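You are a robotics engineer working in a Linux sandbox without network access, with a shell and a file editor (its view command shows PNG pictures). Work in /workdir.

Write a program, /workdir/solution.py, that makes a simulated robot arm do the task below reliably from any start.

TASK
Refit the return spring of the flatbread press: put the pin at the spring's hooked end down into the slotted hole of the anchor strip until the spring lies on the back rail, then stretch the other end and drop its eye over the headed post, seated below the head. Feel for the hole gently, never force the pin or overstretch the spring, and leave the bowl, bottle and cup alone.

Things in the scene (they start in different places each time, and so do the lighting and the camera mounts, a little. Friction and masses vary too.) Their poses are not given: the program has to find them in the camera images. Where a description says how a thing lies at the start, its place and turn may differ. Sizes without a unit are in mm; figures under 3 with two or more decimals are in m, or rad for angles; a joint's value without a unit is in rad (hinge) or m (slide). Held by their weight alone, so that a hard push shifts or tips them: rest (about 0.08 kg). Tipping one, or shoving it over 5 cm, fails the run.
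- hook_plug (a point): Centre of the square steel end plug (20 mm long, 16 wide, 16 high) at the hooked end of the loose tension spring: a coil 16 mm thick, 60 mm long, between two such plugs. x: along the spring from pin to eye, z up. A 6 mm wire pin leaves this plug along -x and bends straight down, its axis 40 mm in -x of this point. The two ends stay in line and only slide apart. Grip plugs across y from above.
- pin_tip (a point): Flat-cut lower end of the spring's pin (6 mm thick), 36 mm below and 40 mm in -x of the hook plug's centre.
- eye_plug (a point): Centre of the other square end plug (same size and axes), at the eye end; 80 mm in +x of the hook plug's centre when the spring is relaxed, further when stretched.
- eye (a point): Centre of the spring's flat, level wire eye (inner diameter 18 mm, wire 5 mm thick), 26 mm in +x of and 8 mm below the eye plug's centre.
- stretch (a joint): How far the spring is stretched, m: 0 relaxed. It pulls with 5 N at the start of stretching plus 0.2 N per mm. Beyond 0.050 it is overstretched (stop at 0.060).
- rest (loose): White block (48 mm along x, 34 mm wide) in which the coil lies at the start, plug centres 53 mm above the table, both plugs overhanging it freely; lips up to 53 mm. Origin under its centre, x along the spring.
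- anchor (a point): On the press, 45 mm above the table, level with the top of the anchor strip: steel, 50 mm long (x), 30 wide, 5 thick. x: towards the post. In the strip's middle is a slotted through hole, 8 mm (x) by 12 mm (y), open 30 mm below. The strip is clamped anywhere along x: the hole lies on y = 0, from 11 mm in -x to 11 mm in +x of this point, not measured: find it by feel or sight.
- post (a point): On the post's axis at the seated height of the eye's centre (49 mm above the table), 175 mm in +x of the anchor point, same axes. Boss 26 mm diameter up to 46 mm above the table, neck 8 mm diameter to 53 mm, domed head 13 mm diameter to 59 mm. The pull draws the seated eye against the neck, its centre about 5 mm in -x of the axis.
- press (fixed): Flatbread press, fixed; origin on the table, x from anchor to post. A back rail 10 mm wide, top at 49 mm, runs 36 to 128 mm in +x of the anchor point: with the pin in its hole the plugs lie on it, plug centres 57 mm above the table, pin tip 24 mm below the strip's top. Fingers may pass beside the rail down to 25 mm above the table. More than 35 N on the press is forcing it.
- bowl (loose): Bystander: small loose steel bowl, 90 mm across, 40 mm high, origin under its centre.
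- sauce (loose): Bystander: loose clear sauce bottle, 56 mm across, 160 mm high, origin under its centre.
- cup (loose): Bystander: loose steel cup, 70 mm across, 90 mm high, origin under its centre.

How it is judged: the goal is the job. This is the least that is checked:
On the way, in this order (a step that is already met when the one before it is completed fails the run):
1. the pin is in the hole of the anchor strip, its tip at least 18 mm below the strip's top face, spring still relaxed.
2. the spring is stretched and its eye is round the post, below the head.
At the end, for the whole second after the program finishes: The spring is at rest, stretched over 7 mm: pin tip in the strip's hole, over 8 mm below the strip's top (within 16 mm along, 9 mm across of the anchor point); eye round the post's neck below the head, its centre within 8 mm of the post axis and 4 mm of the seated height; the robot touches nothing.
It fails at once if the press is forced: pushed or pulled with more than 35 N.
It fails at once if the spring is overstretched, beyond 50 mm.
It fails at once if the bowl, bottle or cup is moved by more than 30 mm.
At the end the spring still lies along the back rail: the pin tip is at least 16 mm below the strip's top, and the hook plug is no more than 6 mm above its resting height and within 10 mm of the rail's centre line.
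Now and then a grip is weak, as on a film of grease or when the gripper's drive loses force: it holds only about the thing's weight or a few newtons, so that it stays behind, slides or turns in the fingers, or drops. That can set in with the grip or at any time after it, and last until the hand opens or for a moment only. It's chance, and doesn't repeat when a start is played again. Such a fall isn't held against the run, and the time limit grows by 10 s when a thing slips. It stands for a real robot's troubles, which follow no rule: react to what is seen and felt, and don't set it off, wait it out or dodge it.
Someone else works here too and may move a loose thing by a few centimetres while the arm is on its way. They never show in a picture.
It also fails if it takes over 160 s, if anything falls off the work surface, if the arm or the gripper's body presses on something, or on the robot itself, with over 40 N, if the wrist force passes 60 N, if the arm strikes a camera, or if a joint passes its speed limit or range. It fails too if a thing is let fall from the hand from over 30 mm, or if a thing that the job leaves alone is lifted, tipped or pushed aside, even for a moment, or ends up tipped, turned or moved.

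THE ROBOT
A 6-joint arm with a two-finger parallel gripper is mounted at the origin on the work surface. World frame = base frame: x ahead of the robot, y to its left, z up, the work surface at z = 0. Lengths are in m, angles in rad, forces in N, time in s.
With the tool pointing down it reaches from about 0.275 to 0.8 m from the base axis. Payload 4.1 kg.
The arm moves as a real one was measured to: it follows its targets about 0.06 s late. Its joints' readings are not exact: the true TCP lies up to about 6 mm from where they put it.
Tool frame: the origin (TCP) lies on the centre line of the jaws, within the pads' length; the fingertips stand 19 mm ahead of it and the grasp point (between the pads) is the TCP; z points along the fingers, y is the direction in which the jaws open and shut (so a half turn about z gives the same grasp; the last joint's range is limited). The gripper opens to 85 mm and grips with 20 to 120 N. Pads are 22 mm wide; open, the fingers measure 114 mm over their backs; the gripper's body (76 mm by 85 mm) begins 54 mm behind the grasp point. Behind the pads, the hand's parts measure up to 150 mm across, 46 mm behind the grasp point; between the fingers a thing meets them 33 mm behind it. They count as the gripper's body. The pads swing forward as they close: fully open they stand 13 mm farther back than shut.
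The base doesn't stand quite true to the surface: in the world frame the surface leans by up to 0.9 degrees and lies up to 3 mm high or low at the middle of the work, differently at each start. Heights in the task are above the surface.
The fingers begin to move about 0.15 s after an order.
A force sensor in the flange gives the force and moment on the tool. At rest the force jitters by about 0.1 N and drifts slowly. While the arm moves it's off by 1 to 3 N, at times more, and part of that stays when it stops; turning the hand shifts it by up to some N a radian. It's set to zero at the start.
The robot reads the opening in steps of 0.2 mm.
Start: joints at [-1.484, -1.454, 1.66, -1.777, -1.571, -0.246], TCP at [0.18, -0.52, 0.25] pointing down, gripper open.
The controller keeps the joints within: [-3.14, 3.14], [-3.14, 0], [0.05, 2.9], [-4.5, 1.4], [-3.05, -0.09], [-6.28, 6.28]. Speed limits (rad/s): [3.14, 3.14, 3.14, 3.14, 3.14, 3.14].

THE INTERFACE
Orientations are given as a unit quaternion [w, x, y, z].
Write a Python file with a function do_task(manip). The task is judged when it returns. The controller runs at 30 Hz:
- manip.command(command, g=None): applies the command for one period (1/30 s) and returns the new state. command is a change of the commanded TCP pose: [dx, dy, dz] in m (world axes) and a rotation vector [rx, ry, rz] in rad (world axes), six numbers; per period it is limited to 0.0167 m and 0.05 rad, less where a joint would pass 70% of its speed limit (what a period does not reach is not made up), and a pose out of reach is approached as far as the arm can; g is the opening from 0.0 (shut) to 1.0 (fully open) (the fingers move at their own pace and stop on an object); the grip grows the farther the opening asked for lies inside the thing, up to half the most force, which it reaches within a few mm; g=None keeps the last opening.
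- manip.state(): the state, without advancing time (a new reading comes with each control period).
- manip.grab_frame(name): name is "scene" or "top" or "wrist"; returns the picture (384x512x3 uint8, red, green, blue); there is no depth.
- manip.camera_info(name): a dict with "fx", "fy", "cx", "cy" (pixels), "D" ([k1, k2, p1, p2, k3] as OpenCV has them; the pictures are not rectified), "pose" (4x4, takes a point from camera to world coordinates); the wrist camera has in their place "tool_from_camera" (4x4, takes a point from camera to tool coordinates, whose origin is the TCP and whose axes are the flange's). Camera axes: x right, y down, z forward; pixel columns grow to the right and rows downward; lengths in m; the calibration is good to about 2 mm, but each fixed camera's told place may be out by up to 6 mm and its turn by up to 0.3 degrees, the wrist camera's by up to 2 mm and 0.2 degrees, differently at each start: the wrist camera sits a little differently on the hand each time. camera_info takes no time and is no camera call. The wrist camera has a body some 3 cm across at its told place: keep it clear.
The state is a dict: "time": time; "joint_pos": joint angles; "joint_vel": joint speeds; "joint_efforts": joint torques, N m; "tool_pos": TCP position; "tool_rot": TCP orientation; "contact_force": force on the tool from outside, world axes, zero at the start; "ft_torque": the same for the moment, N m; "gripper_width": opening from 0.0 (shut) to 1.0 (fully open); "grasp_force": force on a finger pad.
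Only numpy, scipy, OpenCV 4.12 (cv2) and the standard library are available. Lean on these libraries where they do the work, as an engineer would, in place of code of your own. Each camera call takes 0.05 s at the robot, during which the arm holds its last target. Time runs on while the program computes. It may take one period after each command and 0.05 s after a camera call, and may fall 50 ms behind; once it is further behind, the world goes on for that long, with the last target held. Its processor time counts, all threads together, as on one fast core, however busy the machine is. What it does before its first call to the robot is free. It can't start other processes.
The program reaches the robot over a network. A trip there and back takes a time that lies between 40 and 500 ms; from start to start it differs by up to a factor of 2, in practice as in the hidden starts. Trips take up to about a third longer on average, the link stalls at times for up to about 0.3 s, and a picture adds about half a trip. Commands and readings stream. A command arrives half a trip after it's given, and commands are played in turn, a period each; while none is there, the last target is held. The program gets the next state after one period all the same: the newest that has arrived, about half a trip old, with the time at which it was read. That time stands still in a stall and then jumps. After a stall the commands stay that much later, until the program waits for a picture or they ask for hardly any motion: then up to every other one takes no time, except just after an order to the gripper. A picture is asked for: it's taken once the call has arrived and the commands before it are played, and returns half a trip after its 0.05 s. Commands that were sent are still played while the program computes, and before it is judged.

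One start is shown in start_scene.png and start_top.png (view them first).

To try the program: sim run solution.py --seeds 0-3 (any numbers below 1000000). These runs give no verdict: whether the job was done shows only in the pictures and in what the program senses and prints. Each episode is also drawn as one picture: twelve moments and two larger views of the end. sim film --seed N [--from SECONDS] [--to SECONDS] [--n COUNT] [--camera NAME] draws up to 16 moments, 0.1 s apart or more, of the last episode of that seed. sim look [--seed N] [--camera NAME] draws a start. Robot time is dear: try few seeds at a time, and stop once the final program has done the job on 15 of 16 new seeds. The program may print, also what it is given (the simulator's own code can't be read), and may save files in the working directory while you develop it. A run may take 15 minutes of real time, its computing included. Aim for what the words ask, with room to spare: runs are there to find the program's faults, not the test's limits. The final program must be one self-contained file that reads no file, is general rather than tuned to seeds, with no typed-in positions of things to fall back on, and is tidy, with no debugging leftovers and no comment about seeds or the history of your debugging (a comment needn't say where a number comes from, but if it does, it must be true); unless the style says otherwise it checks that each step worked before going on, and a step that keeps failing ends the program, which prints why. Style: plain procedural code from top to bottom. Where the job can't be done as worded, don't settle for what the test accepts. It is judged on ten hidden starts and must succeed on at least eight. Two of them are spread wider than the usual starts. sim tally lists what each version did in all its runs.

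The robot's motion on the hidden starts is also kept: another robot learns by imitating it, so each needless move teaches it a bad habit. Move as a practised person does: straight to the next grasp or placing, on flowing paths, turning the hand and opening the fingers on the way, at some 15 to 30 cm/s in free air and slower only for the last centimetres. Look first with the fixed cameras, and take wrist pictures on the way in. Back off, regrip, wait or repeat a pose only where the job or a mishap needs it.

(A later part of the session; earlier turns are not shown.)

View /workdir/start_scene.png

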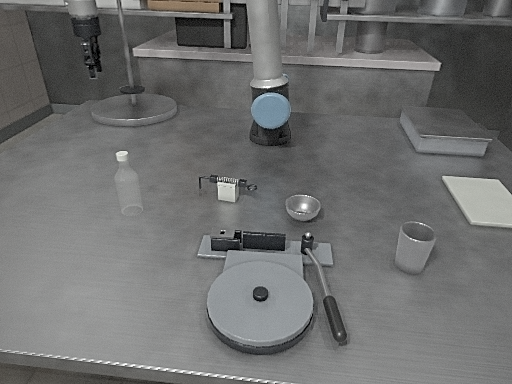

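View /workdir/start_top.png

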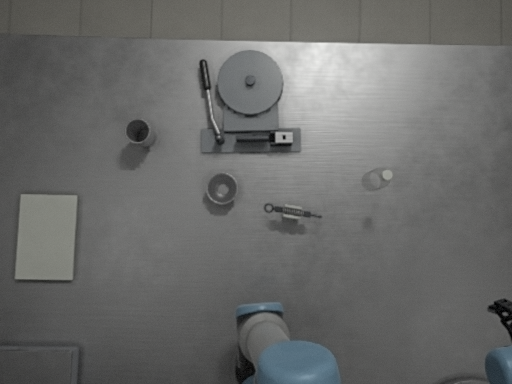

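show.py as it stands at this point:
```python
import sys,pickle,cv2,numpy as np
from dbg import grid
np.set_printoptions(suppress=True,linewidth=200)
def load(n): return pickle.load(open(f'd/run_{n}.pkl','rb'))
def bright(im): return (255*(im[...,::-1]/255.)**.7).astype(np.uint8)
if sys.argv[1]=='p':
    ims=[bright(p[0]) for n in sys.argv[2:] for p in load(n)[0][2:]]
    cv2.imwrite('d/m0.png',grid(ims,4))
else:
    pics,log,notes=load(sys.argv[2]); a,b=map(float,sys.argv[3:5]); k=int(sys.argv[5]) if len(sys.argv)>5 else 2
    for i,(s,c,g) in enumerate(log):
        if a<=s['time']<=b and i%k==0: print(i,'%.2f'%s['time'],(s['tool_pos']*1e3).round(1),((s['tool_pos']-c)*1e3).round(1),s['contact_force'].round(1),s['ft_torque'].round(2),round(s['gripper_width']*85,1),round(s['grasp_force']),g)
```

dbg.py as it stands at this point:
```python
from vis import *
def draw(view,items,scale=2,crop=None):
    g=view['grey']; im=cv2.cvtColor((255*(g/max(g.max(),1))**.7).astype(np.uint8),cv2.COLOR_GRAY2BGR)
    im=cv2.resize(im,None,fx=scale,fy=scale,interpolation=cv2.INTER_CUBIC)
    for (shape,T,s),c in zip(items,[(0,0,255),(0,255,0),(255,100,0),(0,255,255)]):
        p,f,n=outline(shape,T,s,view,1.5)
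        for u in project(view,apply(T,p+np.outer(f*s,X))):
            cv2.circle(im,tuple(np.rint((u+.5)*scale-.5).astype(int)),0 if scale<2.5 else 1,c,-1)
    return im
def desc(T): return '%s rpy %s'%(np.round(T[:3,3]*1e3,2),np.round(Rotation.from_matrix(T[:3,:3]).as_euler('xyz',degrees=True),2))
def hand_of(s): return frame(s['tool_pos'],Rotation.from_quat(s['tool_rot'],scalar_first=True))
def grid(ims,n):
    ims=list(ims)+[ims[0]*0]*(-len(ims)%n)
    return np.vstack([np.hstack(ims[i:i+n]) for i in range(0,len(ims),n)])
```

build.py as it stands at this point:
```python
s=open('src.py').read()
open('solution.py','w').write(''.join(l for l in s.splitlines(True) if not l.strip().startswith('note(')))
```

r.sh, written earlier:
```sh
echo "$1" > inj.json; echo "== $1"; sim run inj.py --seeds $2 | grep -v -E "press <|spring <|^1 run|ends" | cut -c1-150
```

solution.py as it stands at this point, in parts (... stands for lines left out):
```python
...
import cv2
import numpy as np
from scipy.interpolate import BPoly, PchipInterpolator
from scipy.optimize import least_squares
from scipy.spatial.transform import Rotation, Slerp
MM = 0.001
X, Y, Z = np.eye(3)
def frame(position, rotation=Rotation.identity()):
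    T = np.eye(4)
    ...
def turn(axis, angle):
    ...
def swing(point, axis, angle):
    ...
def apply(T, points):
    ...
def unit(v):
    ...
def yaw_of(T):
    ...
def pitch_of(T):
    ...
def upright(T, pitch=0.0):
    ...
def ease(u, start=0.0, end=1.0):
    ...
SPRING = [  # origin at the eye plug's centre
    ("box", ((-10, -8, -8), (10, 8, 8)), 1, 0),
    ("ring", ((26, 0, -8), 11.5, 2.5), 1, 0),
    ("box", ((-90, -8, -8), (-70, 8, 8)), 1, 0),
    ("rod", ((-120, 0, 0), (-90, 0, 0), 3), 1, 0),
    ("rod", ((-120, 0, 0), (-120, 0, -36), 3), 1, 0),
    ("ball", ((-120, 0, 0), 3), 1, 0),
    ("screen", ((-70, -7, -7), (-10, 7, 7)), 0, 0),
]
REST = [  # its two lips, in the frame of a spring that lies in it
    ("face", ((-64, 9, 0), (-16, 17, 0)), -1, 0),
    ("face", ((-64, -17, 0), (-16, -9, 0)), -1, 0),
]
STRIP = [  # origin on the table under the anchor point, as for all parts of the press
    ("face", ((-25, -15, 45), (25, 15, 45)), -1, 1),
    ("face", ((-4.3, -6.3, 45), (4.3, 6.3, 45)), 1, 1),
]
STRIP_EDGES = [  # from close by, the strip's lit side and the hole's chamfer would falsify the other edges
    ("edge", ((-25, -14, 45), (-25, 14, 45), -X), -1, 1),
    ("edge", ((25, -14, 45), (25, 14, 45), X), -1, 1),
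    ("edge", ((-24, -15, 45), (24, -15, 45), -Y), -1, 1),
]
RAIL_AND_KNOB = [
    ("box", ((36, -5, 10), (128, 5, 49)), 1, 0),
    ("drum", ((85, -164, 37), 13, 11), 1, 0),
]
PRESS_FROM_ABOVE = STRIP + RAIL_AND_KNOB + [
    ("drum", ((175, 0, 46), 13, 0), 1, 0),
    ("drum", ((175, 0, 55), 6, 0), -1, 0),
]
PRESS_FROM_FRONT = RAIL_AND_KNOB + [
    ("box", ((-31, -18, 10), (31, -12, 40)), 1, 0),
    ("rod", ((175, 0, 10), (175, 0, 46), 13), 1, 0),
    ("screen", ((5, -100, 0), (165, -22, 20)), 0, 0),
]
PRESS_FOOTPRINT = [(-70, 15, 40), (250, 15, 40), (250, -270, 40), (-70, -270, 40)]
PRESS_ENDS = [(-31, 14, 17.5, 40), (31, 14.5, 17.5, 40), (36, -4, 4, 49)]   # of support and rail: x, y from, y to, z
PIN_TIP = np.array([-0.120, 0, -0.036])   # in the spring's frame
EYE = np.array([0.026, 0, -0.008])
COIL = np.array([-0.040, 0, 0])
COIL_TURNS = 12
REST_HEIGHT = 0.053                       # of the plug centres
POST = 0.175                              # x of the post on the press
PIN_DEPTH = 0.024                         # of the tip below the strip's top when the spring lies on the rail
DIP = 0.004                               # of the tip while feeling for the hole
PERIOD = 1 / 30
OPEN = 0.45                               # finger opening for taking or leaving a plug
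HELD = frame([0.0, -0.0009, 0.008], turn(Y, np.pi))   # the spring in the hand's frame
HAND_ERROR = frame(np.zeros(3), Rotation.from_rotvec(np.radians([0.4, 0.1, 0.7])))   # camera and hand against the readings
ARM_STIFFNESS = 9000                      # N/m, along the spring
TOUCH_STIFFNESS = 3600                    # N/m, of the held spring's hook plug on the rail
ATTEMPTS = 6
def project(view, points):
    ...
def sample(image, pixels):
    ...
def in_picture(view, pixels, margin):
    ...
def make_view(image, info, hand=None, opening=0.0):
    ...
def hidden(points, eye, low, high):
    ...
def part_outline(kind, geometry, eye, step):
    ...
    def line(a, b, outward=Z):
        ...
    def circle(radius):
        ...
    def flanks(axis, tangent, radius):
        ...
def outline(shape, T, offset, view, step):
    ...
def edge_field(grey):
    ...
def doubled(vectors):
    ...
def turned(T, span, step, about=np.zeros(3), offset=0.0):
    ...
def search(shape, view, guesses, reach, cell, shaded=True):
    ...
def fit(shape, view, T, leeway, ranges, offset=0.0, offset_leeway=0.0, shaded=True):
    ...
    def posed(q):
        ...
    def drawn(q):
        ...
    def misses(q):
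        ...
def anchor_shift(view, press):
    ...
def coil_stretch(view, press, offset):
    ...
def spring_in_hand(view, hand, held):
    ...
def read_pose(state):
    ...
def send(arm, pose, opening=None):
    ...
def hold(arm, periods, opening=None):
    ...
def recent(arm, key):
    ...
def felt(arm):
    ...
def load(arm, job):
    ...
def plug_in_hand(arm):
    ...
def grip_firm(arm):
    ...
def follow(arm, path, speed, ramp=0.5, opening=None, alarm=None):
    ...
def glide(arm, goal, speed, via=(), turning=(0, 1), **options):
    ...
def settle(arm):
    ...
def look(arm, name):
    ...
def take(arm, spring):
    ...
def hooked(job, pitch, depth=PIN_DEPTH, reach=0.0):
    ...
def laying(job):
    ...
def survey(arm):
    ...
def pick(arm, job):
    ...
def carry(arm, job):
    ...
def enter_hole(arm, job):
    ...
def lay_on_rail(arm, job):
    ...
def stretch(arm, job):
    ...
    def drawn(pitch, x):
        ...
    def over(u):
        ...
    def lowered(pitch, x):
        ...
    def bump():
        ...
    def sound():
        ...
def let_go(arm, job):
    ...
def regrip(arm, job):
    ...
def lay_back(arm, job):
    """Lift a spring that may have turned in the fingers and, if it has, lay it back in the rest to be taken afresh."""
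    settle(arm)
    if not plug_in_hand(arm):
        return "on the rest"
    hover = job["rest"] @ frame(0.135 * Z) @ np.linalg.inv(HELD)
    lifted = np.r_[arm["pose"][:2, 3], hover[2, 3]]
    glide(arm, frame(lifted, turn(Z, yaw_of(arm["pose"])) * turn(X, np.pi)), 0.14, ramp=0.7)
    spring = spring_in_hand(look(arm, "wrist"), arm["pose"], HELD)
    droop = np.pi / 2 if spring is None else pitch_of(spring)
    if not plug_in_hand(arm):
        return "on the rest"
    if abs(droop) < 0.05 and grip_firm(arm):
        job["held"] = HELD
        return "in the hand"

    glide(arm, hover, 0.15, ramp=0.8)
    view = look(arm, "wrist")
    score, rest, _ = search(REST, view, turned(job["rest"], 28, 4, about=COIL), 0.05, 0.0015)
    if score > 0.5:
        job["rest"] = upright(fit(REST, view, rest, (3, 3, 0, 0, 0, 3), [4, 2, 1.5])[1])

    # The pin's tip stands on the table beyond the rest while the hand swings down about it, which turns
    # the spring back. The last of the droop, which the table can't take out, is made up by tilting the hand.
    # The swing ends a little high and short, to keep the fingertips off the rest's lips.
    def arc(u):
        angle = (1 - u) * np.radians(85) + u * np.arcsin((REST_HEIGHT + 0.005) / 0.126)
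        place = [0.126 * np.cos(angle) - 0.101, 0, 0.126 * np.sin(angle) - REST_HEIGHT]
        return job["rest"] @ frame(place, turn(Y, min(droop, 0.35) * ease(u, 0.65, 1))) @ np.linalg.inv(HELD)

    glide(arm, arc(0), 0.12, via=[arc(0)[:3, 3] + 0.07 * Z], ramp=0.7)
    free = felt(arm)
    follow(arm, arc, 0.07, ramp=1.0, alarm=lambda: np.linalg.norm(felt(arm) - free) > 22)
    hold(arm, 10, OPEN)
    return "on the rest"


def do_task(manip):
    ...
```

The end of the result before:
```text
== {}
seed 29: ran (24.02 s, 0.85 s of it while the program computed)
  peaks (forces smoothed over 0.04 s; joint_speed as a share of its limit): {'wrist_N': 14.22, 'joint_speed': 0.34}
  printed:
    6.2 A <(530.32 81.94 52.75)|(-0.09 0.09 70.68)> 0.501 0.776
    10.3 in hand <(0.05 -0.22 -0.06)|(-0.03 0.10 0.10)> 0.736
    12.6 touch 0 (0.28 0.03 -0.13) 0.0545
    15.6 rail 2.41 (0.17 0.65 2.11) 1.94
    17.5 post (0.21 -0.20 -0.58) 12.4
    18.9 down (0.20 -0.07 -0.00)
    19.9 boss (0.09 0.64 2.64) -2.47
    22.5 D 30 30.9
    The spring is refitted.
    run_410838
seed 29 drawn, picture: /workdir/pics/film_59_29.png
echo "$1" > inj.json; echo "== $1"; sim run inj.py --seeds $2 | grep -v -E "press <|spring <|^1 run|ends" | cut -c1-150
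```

```bash
cd /workdir && sed -n 315,482p solution.py; sh r.sh '{"weak":["carry",0.1,99,15.8]}' 29
```

```text
        edges = drawn(q) + (bump @ steps / bump.sum(axis=1))[:, None] * normal
        weights = np.clip(strength / 0.12, 0, 1)
        for _ in range(2):
            trust = weights / np.sqrt(1 + (misses(q) / (0.25 * reach)) ** 2)
            q = least_squares(lambda v: np.r_[trust * misses(v), v], q, method="lm", max_nfev=24).x
    return np.mean((np.abs(misses(q)) < 1.0) & (weights > 0.3)), *posed(q)


def anchor_shift(view, press):
    """How far along x the ends of the strip's support and of the rail lie from where press puts them."""
    grey = cv2.GaussianBlur(np.log(view["grey"] + 12), (0, 0), 0.7)
    shifts = np.arange(-6, 6.01, 0.1)
    found = []
    for x, y0, y1, z in PRESS_ENDS:
        points = np.array([[(x + shift, y, z) for y in np.linspace(y0, y1, 8)] for shift in shifts]) * MM
        profile = sample(grey, project(view, apply(press, points))).mean(axis=1)
        contrast = np.abs(profile[8:] - profile[:-8]) * np.exp(-0.5 * (shifts[4:-4] / 4) ** 2)
        found.append(shifts[4 + np.argmax(contrast)])
    return np.median(found) * MM


def coil_stretch(view, press, offset):
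    """The stretch of a spring that lies on the rail, from the spacing of its coil's turns; None if no coil lies there."""
    x, y = np.meshgrid(offset + np.arange(0.054, 0.108, 0.00025), np.arange(-0.005, 0.0051, 0.001))
    rows = np.log(sample(view["grey"], project(view, apply(press, np.dstack([x, y, np.full_like(x, 0.063)])))) + 12)
    rows = (rows - rows.mean(axis=1, keepdims=True)) * np.hanning(rows.shape[1])
    stretches = np.arange(-0.004, 0.045, 0.001)
    waves = np.exp(2j * np.pi * np.outer(x[0], COIL_TURNS / (0.060 + stretches)))
    amplitude = np.sqrt(np.mean(np.abs(rows @ waves) ** 2, axis=0)) * 4 / rows.shape[1]
    return stretches[np.argmax(amplitude)] if amplitude.max() > 0.15 else None


def spring_in_hand(view, hand, held):
    """The pose of the gripped spring, which may have turned or slid between the pads; None if it isn't seen."""
    share, spring, _ = fit(SPRING, view, hand @ held, (3, 3, 0.3, 0.2, 0.2, 0.2), [10, 4, 2, 1.5])
    if share < 0.55:
        guesses = [(hand @ HELD @ swing(np.zeros(3), Y, -droop), 0.0) for droop in np.radians(np.arange(-15, 90, 3))]
        guess = search(SPRING, view, guesses, 0.008, 0.001, shaded=False)[1]
        other_share, other, _ = fit(SPRING, view, guess, (3, 3, 2, 0.2, 2, 0.2), [6, 3, 2, 1.5])
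        if other_share > share + 0.1:
            share, spring = other_share, other
    return spring if share > 0.42 else None


# ---------------------------------------------------------------- moving and feeling

def read_pose(state):
    return frame(state["tool_pos"], Rotation.from_quat(state["tool_rot"], scalar_first=True)) @ HAND_ERROR


def send(arm, pose, opening=None):
    spin = Rotation.from_matrix(pose[:3, :3] @ arm["pose"][:3, :3].T).as_rotvec()
    state = arm["manip"].command(np.r_[pose[:3, 3] - arm["pose"][:3, 3], spin], opening)
    arm["pose"] = pose
    if state["time"] > arm["states"][-1]["time"]:
        arm["states"].append(state)


def hold(arm, periods, opening=None):
    for _ in range(periods):
        send(arm, arm["pose"], opening)


def recent(arm, key):
    return np.array([state[key] for state in arm["states"][-3:]])


def felt(arm):
    return recent(arm, "contact_force").mean(axis=0)


def load(arm, job):
    """The force on the hand beyond the spring's weight, in the press's axes."""
    return job["press"][:3, :3].T @ (felt(arm) - job["tare"])


def plug_in_hand(arm):
    return 0.011 < arm["states"][-1]["gripper_width"] * 0.085 < 0.019


def grip_firm(arm):
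    return plug_in_hand(arm) and recent(arm, "grasp_force").max() > 15


def follow(arm, path, speed, ramp=0.5, opening=None, alarm=None):
    """Run along path(0..1), easing in and out over ramp seconds. If alarm() comes true, brake and return False."""
    u = np.linspace(0, 1, 41)
    poses = np.array([path(v) for v in u])
    moves = np.linalg.norm(np.diff(poses[:, :3, 3], axis=0), axis=1)
    turns = Rotation.from_matrix(poses[1:, :3, :3] @ poses[:-1, :3, :3].transpose(0, 2, 1)).magnitude()
    length = np.r_[0, np.cumsum(np.hypot(moves, 0.25 * turns) + 1e-9)]
    progress = PchipInterpolator(length / length[-1], u)
    pace = np.convolve(np.ones(int(length[-1] / speed / PERIOD) + 1), np.hanning(int(ramp / PERIOD) + 2)[1:-1])
    done = 0.0
    for step in pace / pace.sum():
        if alarm and alarm():
            for share in (0.75, 0.5, 0.25):
                done = min(done + share * step, 1)
                send(arm, path(progress(done)))
            return False
        done = min(done + step, 1)
        send(arm, path(progress(done)), opening)
    return True


def glide(arm, goal, speed, via=(), turning=(0, 1), **options):
    """Move to the goal pose on a Bezier curve whose control points are via, turning over the given part of it."""
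    curve = BPoly(np.array([arm["pose"][:3, 3], *via, goal[:3, 3]])[:, None], [0, 1])
    spin = Slerp([0, 1], Rotation.from_matrix([arm["pose"][:3, :3], goal[:3, :3]]))
    return follow(arm, lambda u: frame(curve(u), spin(ease(u, *turning))), speed, **options)


def settle(arm):
    """Hold until the readings, which come a network trip late, have caught up with the last command."""
    due = arm["states"][-1]["time"] + arm["trip"]
    for _ in range(45):
        places = recent(arm, "tool_pos")
        near = np.linalg.norm(places[-1] - arm["pose"][:3, 3]) < 0.0005 + np.linalg.norm(felt(arm)) / 7000
        if arm["states"][-1]["time"] >= due and near and np.ptp(places, axis=0).max() < 0.00015:
            return
        hold(arm, 1)


def look(arm, name):
    manip = arm["manip"]
    hold(arm, 2 if name == "wrist" else 0)
    asked = manip.state()["time"]
    image = manip.grab_frame(name)
    state = manip.state()
    arm["states"].append(state)
    if asked > 0:
        arm["trip"] = min(arm["trip"], (state["time"] - asked - 0.05) / 1.5)
    if name == "wrist":
        return make_view(image, manip.camera_info(name), read_pose(state), state["gripper_width"])
    return make_view(image, manip.camera_info(name))


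def take(arm, spring):
    """Come down on the eye plug and grip it. If that fails, the fingers are open again."""
    goal = spring @ np.linalg.inv(HELD)
    free = felt(arm)
    if glide(arm, goal, 0.16, via=[goal[:3, 3] + 0.045 * Z], turning=(0, 0.7), ramp=0.6,
             alarm=lambda: np.linalg.norm(felt(arm) - free) > 10):
        for _ in range(40):
            hold(arm, 1, 0.0)
            if grip_firm(arm):
                return True
        hold(arm, 10, OPEN)
    return False


def hooked(job, pitch, depth=PIN_DEPTH, reach=0.0):
    """The hand's pose with the pin this deep in the hole, the eye end raised by pitch and drawn out by reach."""
    hole = job["press"] @ frame([job["offset"], 0, 0.043], turn(Y, -pitch))
    return hole @ frame([reach, 0, 0.002 - depth] - PIN_TIP) @ np.linalg.inv(job["held"])


def laying(job):
    """The pitch at which the spring is laid down, and the pin's depth when it then meets the rail.
    The eye end is kept a little up, so that the hook plug, where the grip yields, touches first;
    and further up if the eye would land on the post's head."""
    lever = max(0.036 - job["offset"], 0.030)
    gap = POST - job["offset"] - 0.159
    pitch = max(0.0036 / (0.110 - lever), (0.0055 + np.sqrt(max(0.009 ** 2 - gap ** 2, 0))) / 0.157)
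    return pitch, PIN_DEPTH + pitch * lever


# ---------------------------------------------------------------- the steps; each returns where the spring is
== {"weak":["carry",0.1,99,15.8]}
seed 29: ran (65.93 s, 2.74 s of it while the program computed)
  peaks (forces smoothed over 0.04 s; joint_speed as a share of its limit): {'wrist_N': 4.03, 'joint_speed': 0.34}
  printed:
    6.1 A <(530.40 82.00 52.67)|(-0.14 -0.01 70.69)> 0.5 0.766
    Setback: the spring is loose in the hand.
    12.2 in hand <(5.42 -2.24 -1.96)|(-0.08 -32.54 0.15)> 0.357
    14.5 rest <(26.10 -9.51 0.00)|(0.00 0.00 -4.00)> 0.403
    22.4 A <(532.63 91.70 53.08)|(0.13 4.62 88.39)> 0.702 0.561
    26.8 in hand <(-1.98 1.75 0.98)|(-0.07 -15.08 0.11)> 0.443
    Setback: the spring is loose in the hand.
    29.6 in hand <(-0.14 0.43 -0.01)|(0.00 -0.05 0.13)> 0.311
    31.7 rest <(22.65 -5.58 0.00)|(0.00 0.00 4.00)> 0.414
    39.7 A <(529.45 106.81 54.98)|(-0.11 5.69 91.66)> 0.499 0.418
    41.6 A <(486.57 133.57 53.81)|(0.13 -9.69 103.53)> 0.488 0.299
    43.3 A <(530.63 106.53 48.47)|(-0.21 -12.31 92.81)> 0.49 0.522
    48.3 in hand <(1.02 1.55 0.05)|(0.02 0.02 -0.01)> 0.392
    Setback: the spring is loose in the hand.
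    50.8 in hand <(-1.10 1.07 -0.28)|(-0.00 -12.20 -0.05)> 0.532
    53.3 rest <(46.77 -54.43 0.00)|(0.00 0.00 -8.00)> 0.407
    60.6 A <(606.03 110.31 49.57)|(-0.01 -8.85 84.88)> 0.481 0.358
    62.5 A <(577.59 148.45 47.71)|(-0.25 10.50 87.55)> 0.452 0.131
    64.4 A <(535.00 119.09 54.86)|(0.15 12.69 85.57)> 0.457 0.268
    Stopped: the spring is not lying on its rest, and it can't be taken from anywhere else.
    run_410838
seed 29 drawn, picture: /workdir/pics/film_60_29.png
```

```bash
cd /workdir && sim film --seed 29 --from 7 --to 24 --n 16; cat inj.py; python show.py p 410838
```

```text
picture: /workdir/pics/part_2_29.png
import sys,json; sys.path.insert(0,'/workdir')
import dev, numpy as np
C=json.load(open('/workdir/inj.json'))
def hook(G,p):
    if 'weak' in C:   # [function after whose start, delay, duration, opening mm]
        fn,delay,dur,mm=C['weak']; st={'t':None,'done':False}; orig=G[fn]; cmd=p.command; last=[None]
        def wrapped(*a):
            if st['t'] is None: st['t']=0
            return orig(*a)
        G[fn]=wrapped
        def command(c,g=None):
            if g is not None: last[0]=g
            if st['t'] is not None and not st['done']:
                st['t']+=1/30
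                if st['t']>delay:
                    if last[0]>.3 or st['t']>delay+dur: st['done']=True; g=last[0]
                    else: g=mm/85
            s=cmd(c,g)
            if C.get('grease') and st['t'] is not None and not st['done'] and s['gripper_width']*85>11: s=dict(s,grasp_force=60.)
            return s
        p.command=command
    if 'hole' in C or 'post' in C:
        name='enter_hole' if 'hole' in C else 'stretch'; o2=G[name]; n=[0]
        def w(arm,job):
            if not n[0]:
                if 'hole' in C: job['press']=job['press']@G['frame'](np.array(C['hole'])*1e-3)
                else:
                    dx,dy=np.array(C['post'])*1e-3; job['press']=job['press']@G['swing'](job['offset']*G['X'],G['Z'],dy/.175)@G['frame']([dx,0,0]); job['offset']-=dx
            n[0]+=1; return o2(arm,job)
        G[name]=w
    if 'moved' in C:
        osv=G['survey']
        def w(arm):
            job=osv(arm); x,y,a=C['moved']; job['rest']=job['rest']@G['frame']([x*1e-3,y*1e-3,0],G['turn'](G['Z'],np.radians(a))); return job
        G['survey']=w
def do_task(m): dev.do_task(m,hook)
```

View /workdir/pics/part_2_29.png

View /workdir/d/m0.png

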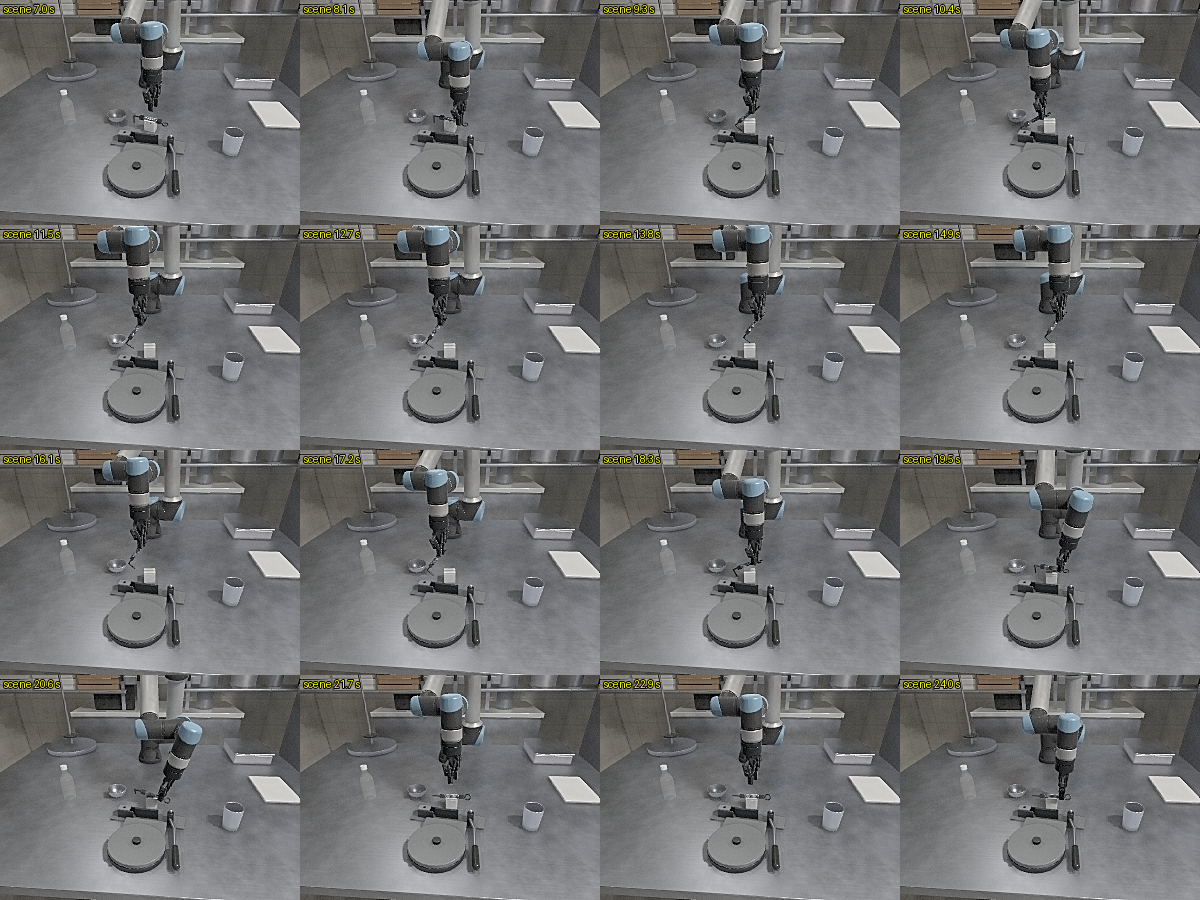

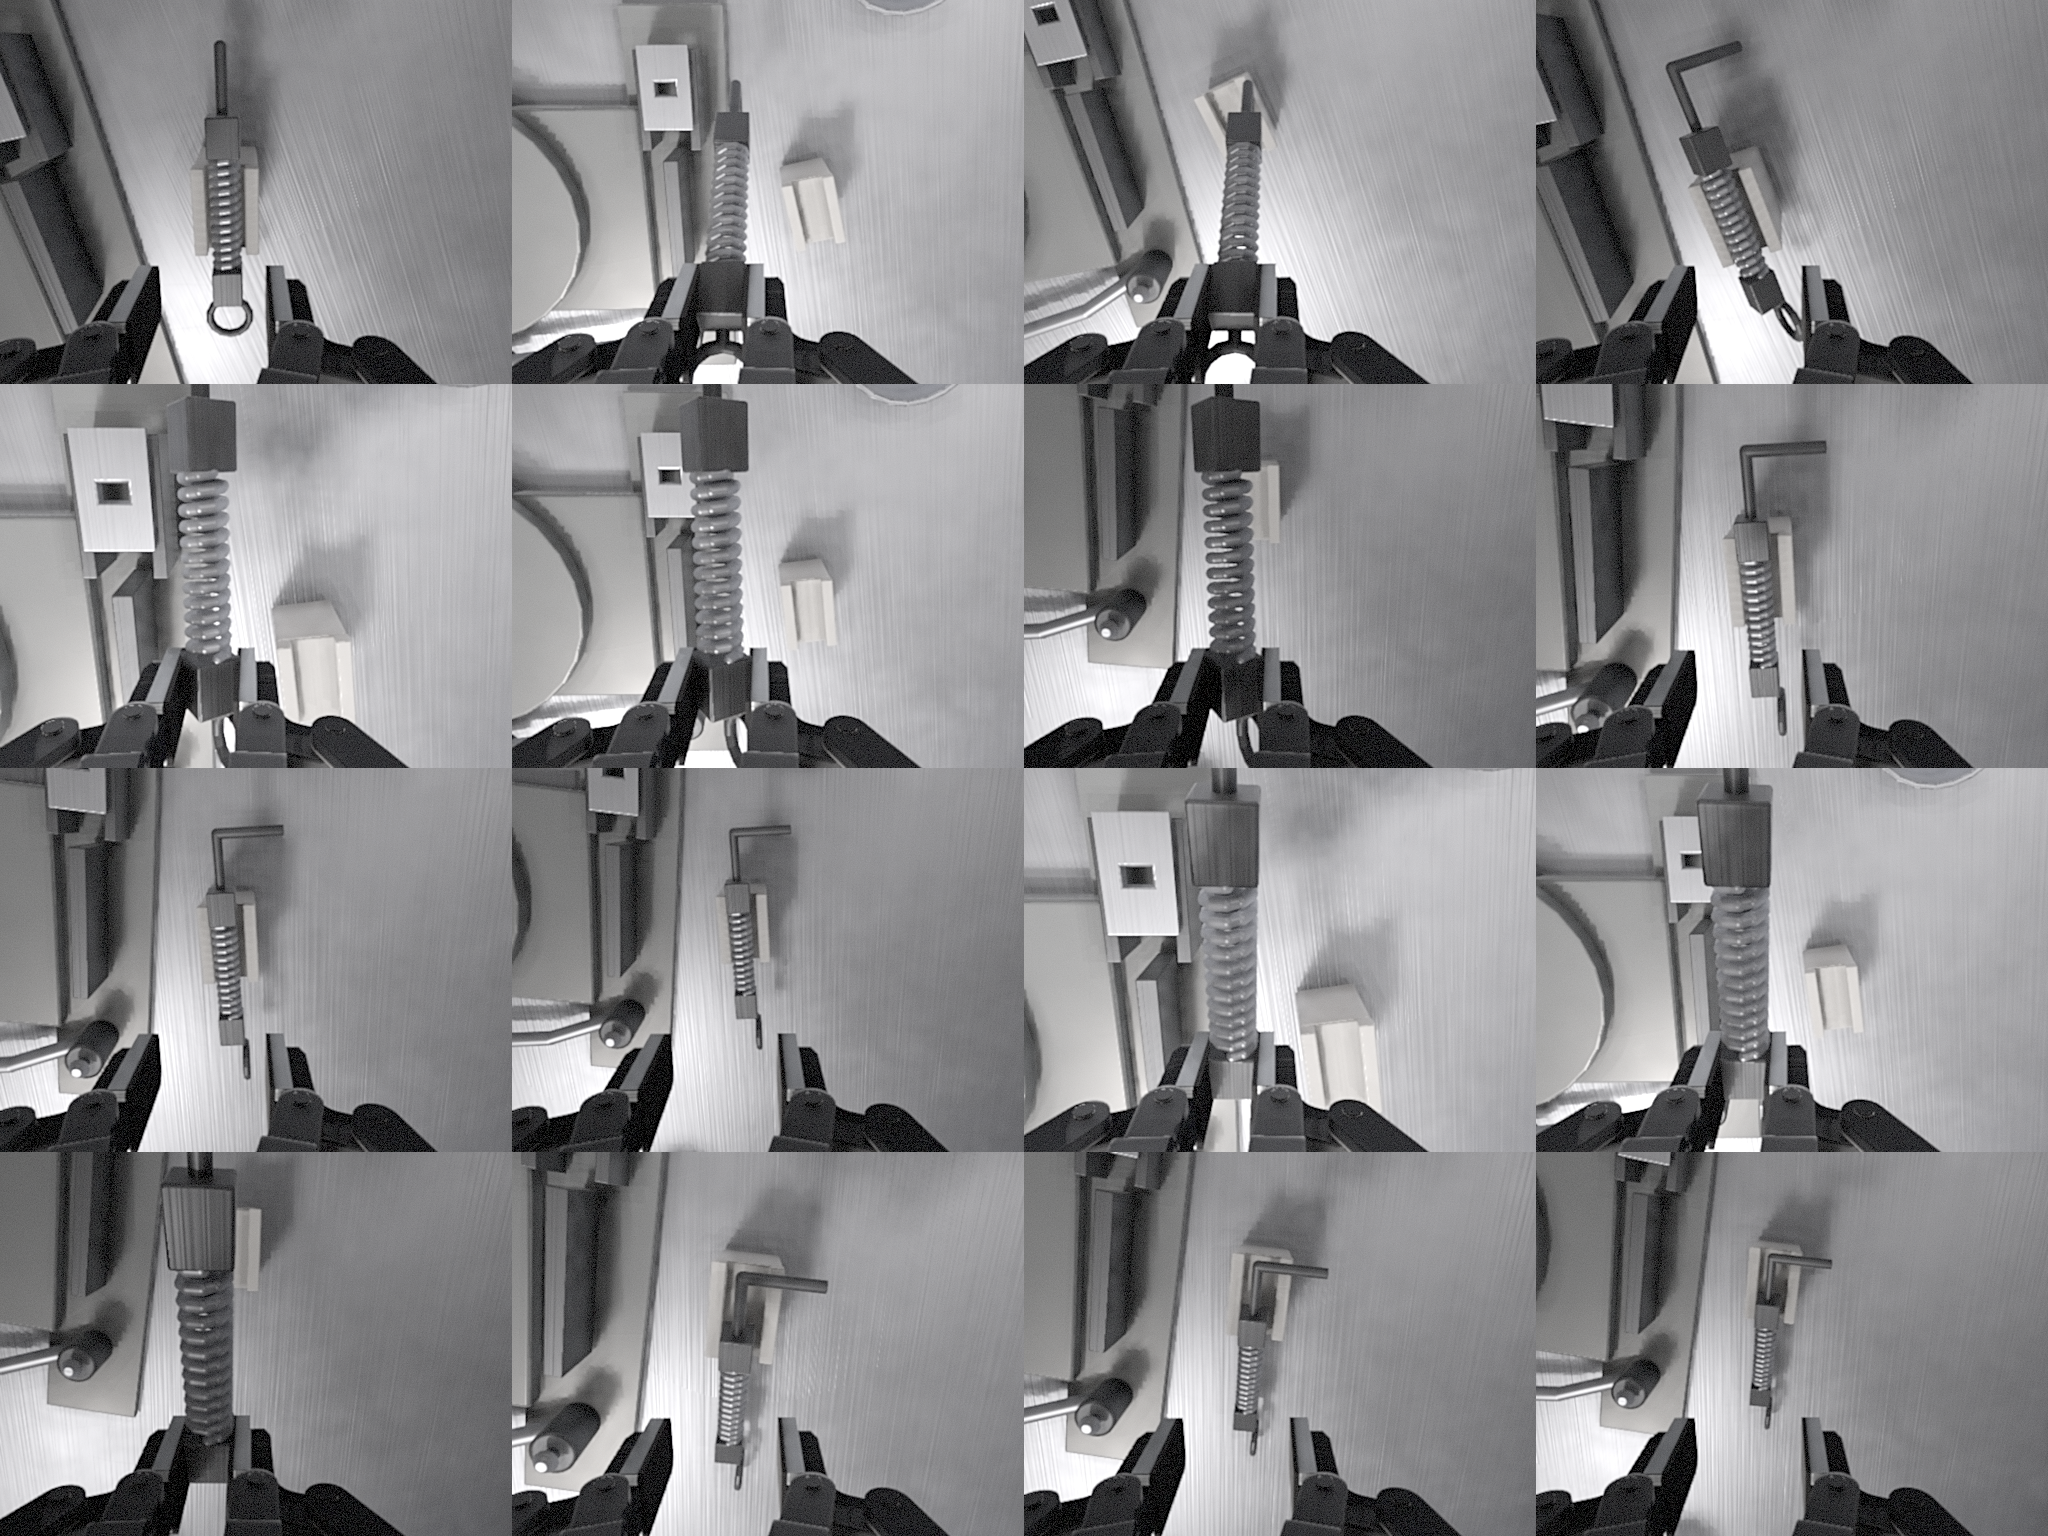

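```bash
cd /workdir && cat dev.py; cat show.py; ls -t d/*.pkl | head -30
```

```text
import pickle, os, traceback, numpy as np
from scipy.spatial.transform import Rotation
G={'__name__':'sol'}
exec(compile(open('/workdir/src.py').read(),'src.py','exec'),G)
class Proxy:
    def __init__(s,m): s.m=m; s.log=[]; s.pics=[]; s.notes=[]; s.p=np.array(m.state()['tool_pos'])
    def command(s,c,g=None):
        st=s.m.command(c,g); s.p=s.p+c[:3]; s.log.append((st,s.p,g)); return st
    def state(s): return s.m.state()
    def camera_info(s,n): return s.m.camera_info(n)
    def grab_frame(s,n):
        im=s.m.grab_frame(n); s.pics.append((im,s.m.state(),s.m.camera_info(n),n,len(s.log))); return im
def fmt(a):
    if isinstance(a,np.ndarray) and a.shape==(4,4): return '<%s|%s>'%(fmt(a[:3,3]*1e3),fmt(Rotation.from_matrix(a[:3,:3]).as_euler('xyz',degrees=True)))
    if isinstance(a,np.ndarray) and a.ndim: return '('+' '.join('%.2f'%x for x in a)+')'
    if isinstance(a,(float,np.floating,np.ndarray)): return '%.3g'%a
    return str(a)
def do_task(m,hook=None):
    p=Proxy(m)
    def note(*a): p.notes.append((len(p.log),a)); print('%.1f'%m.state()['time'],*map(fmt,a))
    G['note']=note
    if hook: hook(G,p)
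    try: G['do_task'](p)
    except Exception: print(traceback.format_exc())
    name='run_%d'%(m.camera_info('top')['pose'][0,3]*1e6); print(name)
    pickle.dump((p.pics,p.log,p.notes),open(f'/workdir/d/{name}.pkl','wb'))
import sys,pickle,cv2,numpy as np
from dbg import grid
np.set_printoptions(suppress=True,linewidth=200)
def load(n): return pickle.load(open(f'd/run_{n}.pkl','rb'))
def bright(im): return (255*(im[...,::-1]/255.)**.7).astype(np.uint8)
if sys.argv[1]=='p':
    ims=[bright(p[0]) for n in sys.argv[2:] for p in load(n)[0][2:]]
    cv2.imwrite('d/m0.png',grid(ims,4))
else:
    pics,log,notes=load(sys.argv[2]); a,b=map(float,sys.argv[3:5]); k=int(sys.argv[5]) if len(sys.argv)>5 else 2
    for i,(s,c,g) in enumerate(log):
        if a<=s['time']<=b and i%k==0: print(i,'%.2f'%s['time'],(s['tool_pos']*1e3).round(1),((s['tool_pos']-c)*1e3).round(1),s['contact_force'].round(1),s['ft_torque'].round(2),round(s['gripper_width']*85,1),round(s['grasp_force']),g)
d/run_410838.pkl
d/run_391776.pkl
d/run_371373.pkl
d/run_367910.pkl
d/run_397663.pkl
d/run_375224.pkl
d/run_415733.pkl
d/run_390362.pkl
d/run_388551.pkl
d/run_430751.pkl
d/slack1.pkl
d/run_376115.pkl
d/run_403699.pkl
d/run_388172.pkl
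d/run_399249.pkl
d/run_377597.pkl
d/run_422721.pkl
d/run_414385.pkl
d/run_384453.pkl
d/run_408861.pkl
d/run_396723.pkl
d/run_394362.pkl
d/run_414923.pkl
d/run_392176.pkl
d/run_364382.pkl
d/run_396385.pkl
d/run_415417.pkl
d/run_382630.pkl
d/run_392156.pkl
d/run_396439.pkl
```

```bash
cd /workdir && cp d/run_410838.pkl d/weak29.pkl && cat > t_rest.py <<'E'
import pickle,cv2,numpy as np,dev,glob
from dbg import grid
G=dev.G; globals().update({k:v for k,v in G.items() if k!='__name__'})
FULL=REST+[("face",((-64,-9,-8),(-16,9,-8)),0,0)][:0]
ims=[]
for f in ['d/weak29.pkl']+[f for f in glob.glob('d/run_*.pkl') if '410838' not in f]:
    try: pics,log,notes=pickle.load(open(f,'rb'))
    except: continue
    if not any(n[1][0]=='rest' for n in notes): continue
    A=[n[1][1] for n in notes if n[1][0]=='A'][0]
    idx=[n[0] for n in notes if n[1][0]=='rest'][0]
    k=[i for i,p in enumerate(pics) if p[4]==idx][0]
    for i in (k-1,k):
        im,st,info,_,_=pics[i]
        v=make_view(im,info,read_pose(st),st['gripper_width'])
        out=im[...,::-1].copy()
        for sh,col in ((True,(0,0,255)),(False,(0,255,0))):
            s,T,_=search(REST,v,turned(upright(A),40,4,about=COIL),0.05,0.0015,shaded=sh)
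            share,T2,_=fit(REST,v,T,(3,3,0,0,0,3),[4,2,1.5],shaded=sh)
            print(f,i,sh,round(s,2),round(share,2),dev.fmt(np.linalg.inv(upright(A))@T2@frame(COIL)@frame(-COIL)))
            pts=outline(REST,T2,0,v,1.5)[0]
            for p in project(v,apply(T2,pts)): cv2.circle(out,tuple(np.rint(p).astype(int)),0,col,-1)
        ims.append(out)
cv2.imwrite('d/m0.png',grid(ims,4))
E
python t_rest.py
```

View /workdir/d/m0.png

```text
d/weak29.pkl 3 True 0.49 0.51 <(-3.42 7.62 0.00)|(0.00 0.00 23.82)>
d/weak29.pkl 3 False 0.45 0.0 <(58.56 -10.83 0.00)|(0.00 0.00 16.00)>
d/weak29.pkl 4 True 0.4 0.28 <(25.93 -11.28 0.00)|(0.00 0.00 -5.06)>
d/weak29.pkl 4 False 0.47 0.5 <(62.21 -34.12 0.00)|(0.00 0.00 -5.95)>
d/run_371373.pkl 3 True 0.0 0.0 <(-9.36 -25.71 0.00)|(0.00 0.00 -40.00)>
d/run_371373.pkl 3 False 0.0 0.0 <(-9.36 -25.71 0.00)|(0.00 0.00 -40.00)>
d/run_371373.pkl 4 True 0.34 0.36 <(16.71 -14.49 0.00)|(0.00 0.00 -3.62)>
d/run_371373.pkl 4 False 0.46 0.35 <(-28.42 11.20 0.00)|(0.00 0.00 4.09)>
d/run_415733.pkl 4 True 0.0 0.0 <(-9.36 -25.71 0.00)|(0.00 0.00 -40.00)>
d/run_415733.pkl 4 False 0.0 0.0 <(-9.36 -25.71 0.00)|(0.00 0.00 -40.00)>
d/run_415733.pkl 5 True 0.4 0.51 <(-0.81 0.14 0.00)|(0.00 0.00 0.31)>
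d/run_415733.pkl 5 False 0.36 0.43 <(-0.57 -26.75 0.00)|(0.00 0.00 -0.48)>
d/run_388551.pkl 4 True 0.76 0.0 <(1.00 -27.52 0.00)|(0.00 0.00 0.00)>
d/run_388551.pkl 4 False 0.68 0.0 <(-0.43 -24.04 0.00)|(0.00 0.00 4.00)>
d/run_388551.pkl 5 True 0.63 0.51 <(-0.28 0.25 0.00)|(0.00 0.00 0.27)>
d/run_388551.pkl 5 False 0.51 0.58 <(-1.37 1.33 0.00)|(0.00 0.00 1.56)>
```

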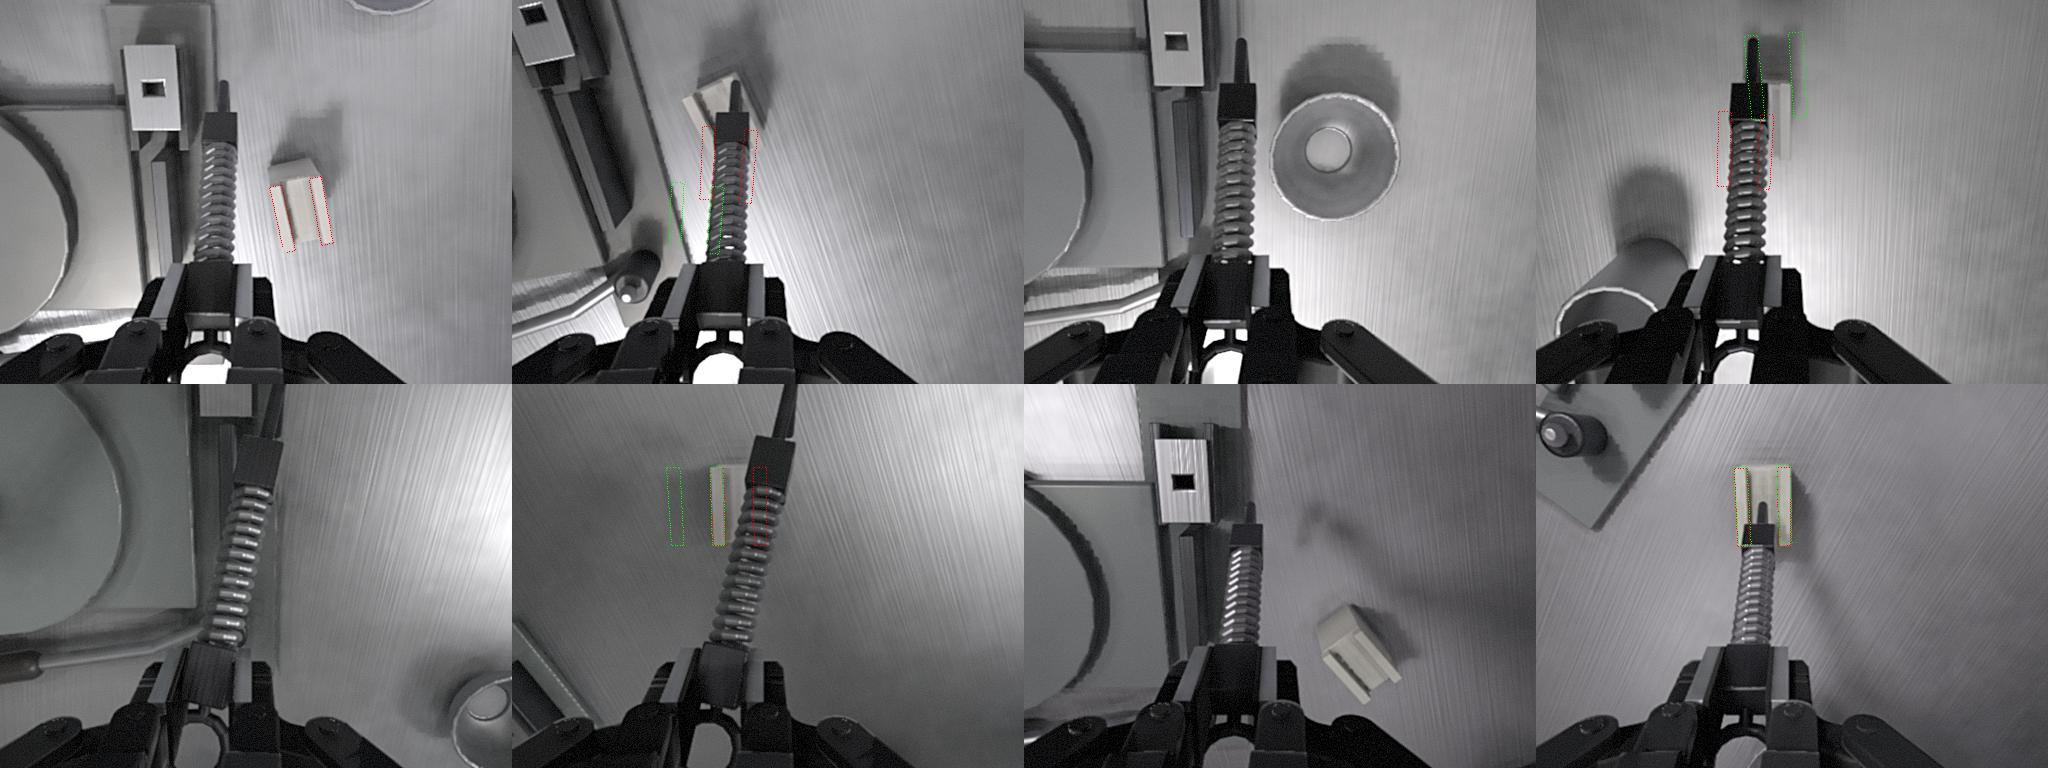

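```bash
cd /workdir && python - <<'E'
s=open('src.py').read()
a='''    hover = job["rest"] @ frame(0.135 * Z) @ np.linalg.inv(HELD)
'''
b='''    # The rest may have been nudged. It is looked at from the press's side, where the spring doesn't hide it.
    side = np.sign(apply(np.linalg.inv(job["rest"]), job["press"][:3, 3] + POST / 2 * job["press"][:3, 0])[1])
    hover = job["rest"] @ frame([-0.02, 0.045 * side, 0.135]) @ np.linalg.inv(HELD)
'''
assert a in s; s=s.replace(a,b)
a='turned(job["rest"], 28, 4, about=COIL), 0.05, 0.0015)'
assert a in s; s=s.replace(a,'turned(job["rest"], 36, 3, about=COIL), 0.03, 0.0015)')
a='''    if score > 0.5:
        job["rest"]'''
assert a in s; s=s.replace(a,a.replace('0.5','0.4'))
a="the steps; each returns where the spring is"
s=s.replace(a,"the steps; after the survey, each returns where the spring is")
open('src.py','w').write(s)
E
python build.py; sh r.sh '{"weak":["carry",0.1,99,15.8]}' 29; python show.py p 410838
```

View /workdir/d/m0.png

```text
== {"weak":["carry",0.1,99,15.8]}
seed 29: ran (40.44 s, 1.08 s of it while the program computed)
  peaks (forces smoothed over 0.04 s; joint_speed as a share of its limit): {'wrist_N': 14.18, 'joint_speed': 0.34}
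  printed:
    6.2 A <(530.30 81.91 52.86)|(-0.10 0.07 70.68)> 0.5 0.769
    Setback: the spring is loose in the hand.
    12.3 in hand <(0.63 0.09 -0.02)|(-0.01 0.01 0.00)> 0.13
    14.4 rest <(-7.05 7.68 0.00)|(0.00 0.00 27.00)> 0.558
    22.6 A <(519.70 90.23 53.04)|(-0.06 0.62 96.90)> 0.711 0.82
    26.7 in hand <(-0.11 -0.14 -0.26)|(-0.02 0.14 0.11)> 0.678
    28.9 touch 0 (0.41 0.12 0.18) 0.0545
    31.9 rail 2.1 (0.23 0.47 2.51) 2.14
    33.8 post (0.66 -0.15 -0.36) 12.4
    35.2 down (0.09 -0.01 0.36)
    36.3 boss (-0.10 0.72 2.32) -2.73
    38.9 D 30 31
    The spring is refitted.
    run_410838
seed 29 drawn, picture: /workdir/pics/film_61_29.png
```

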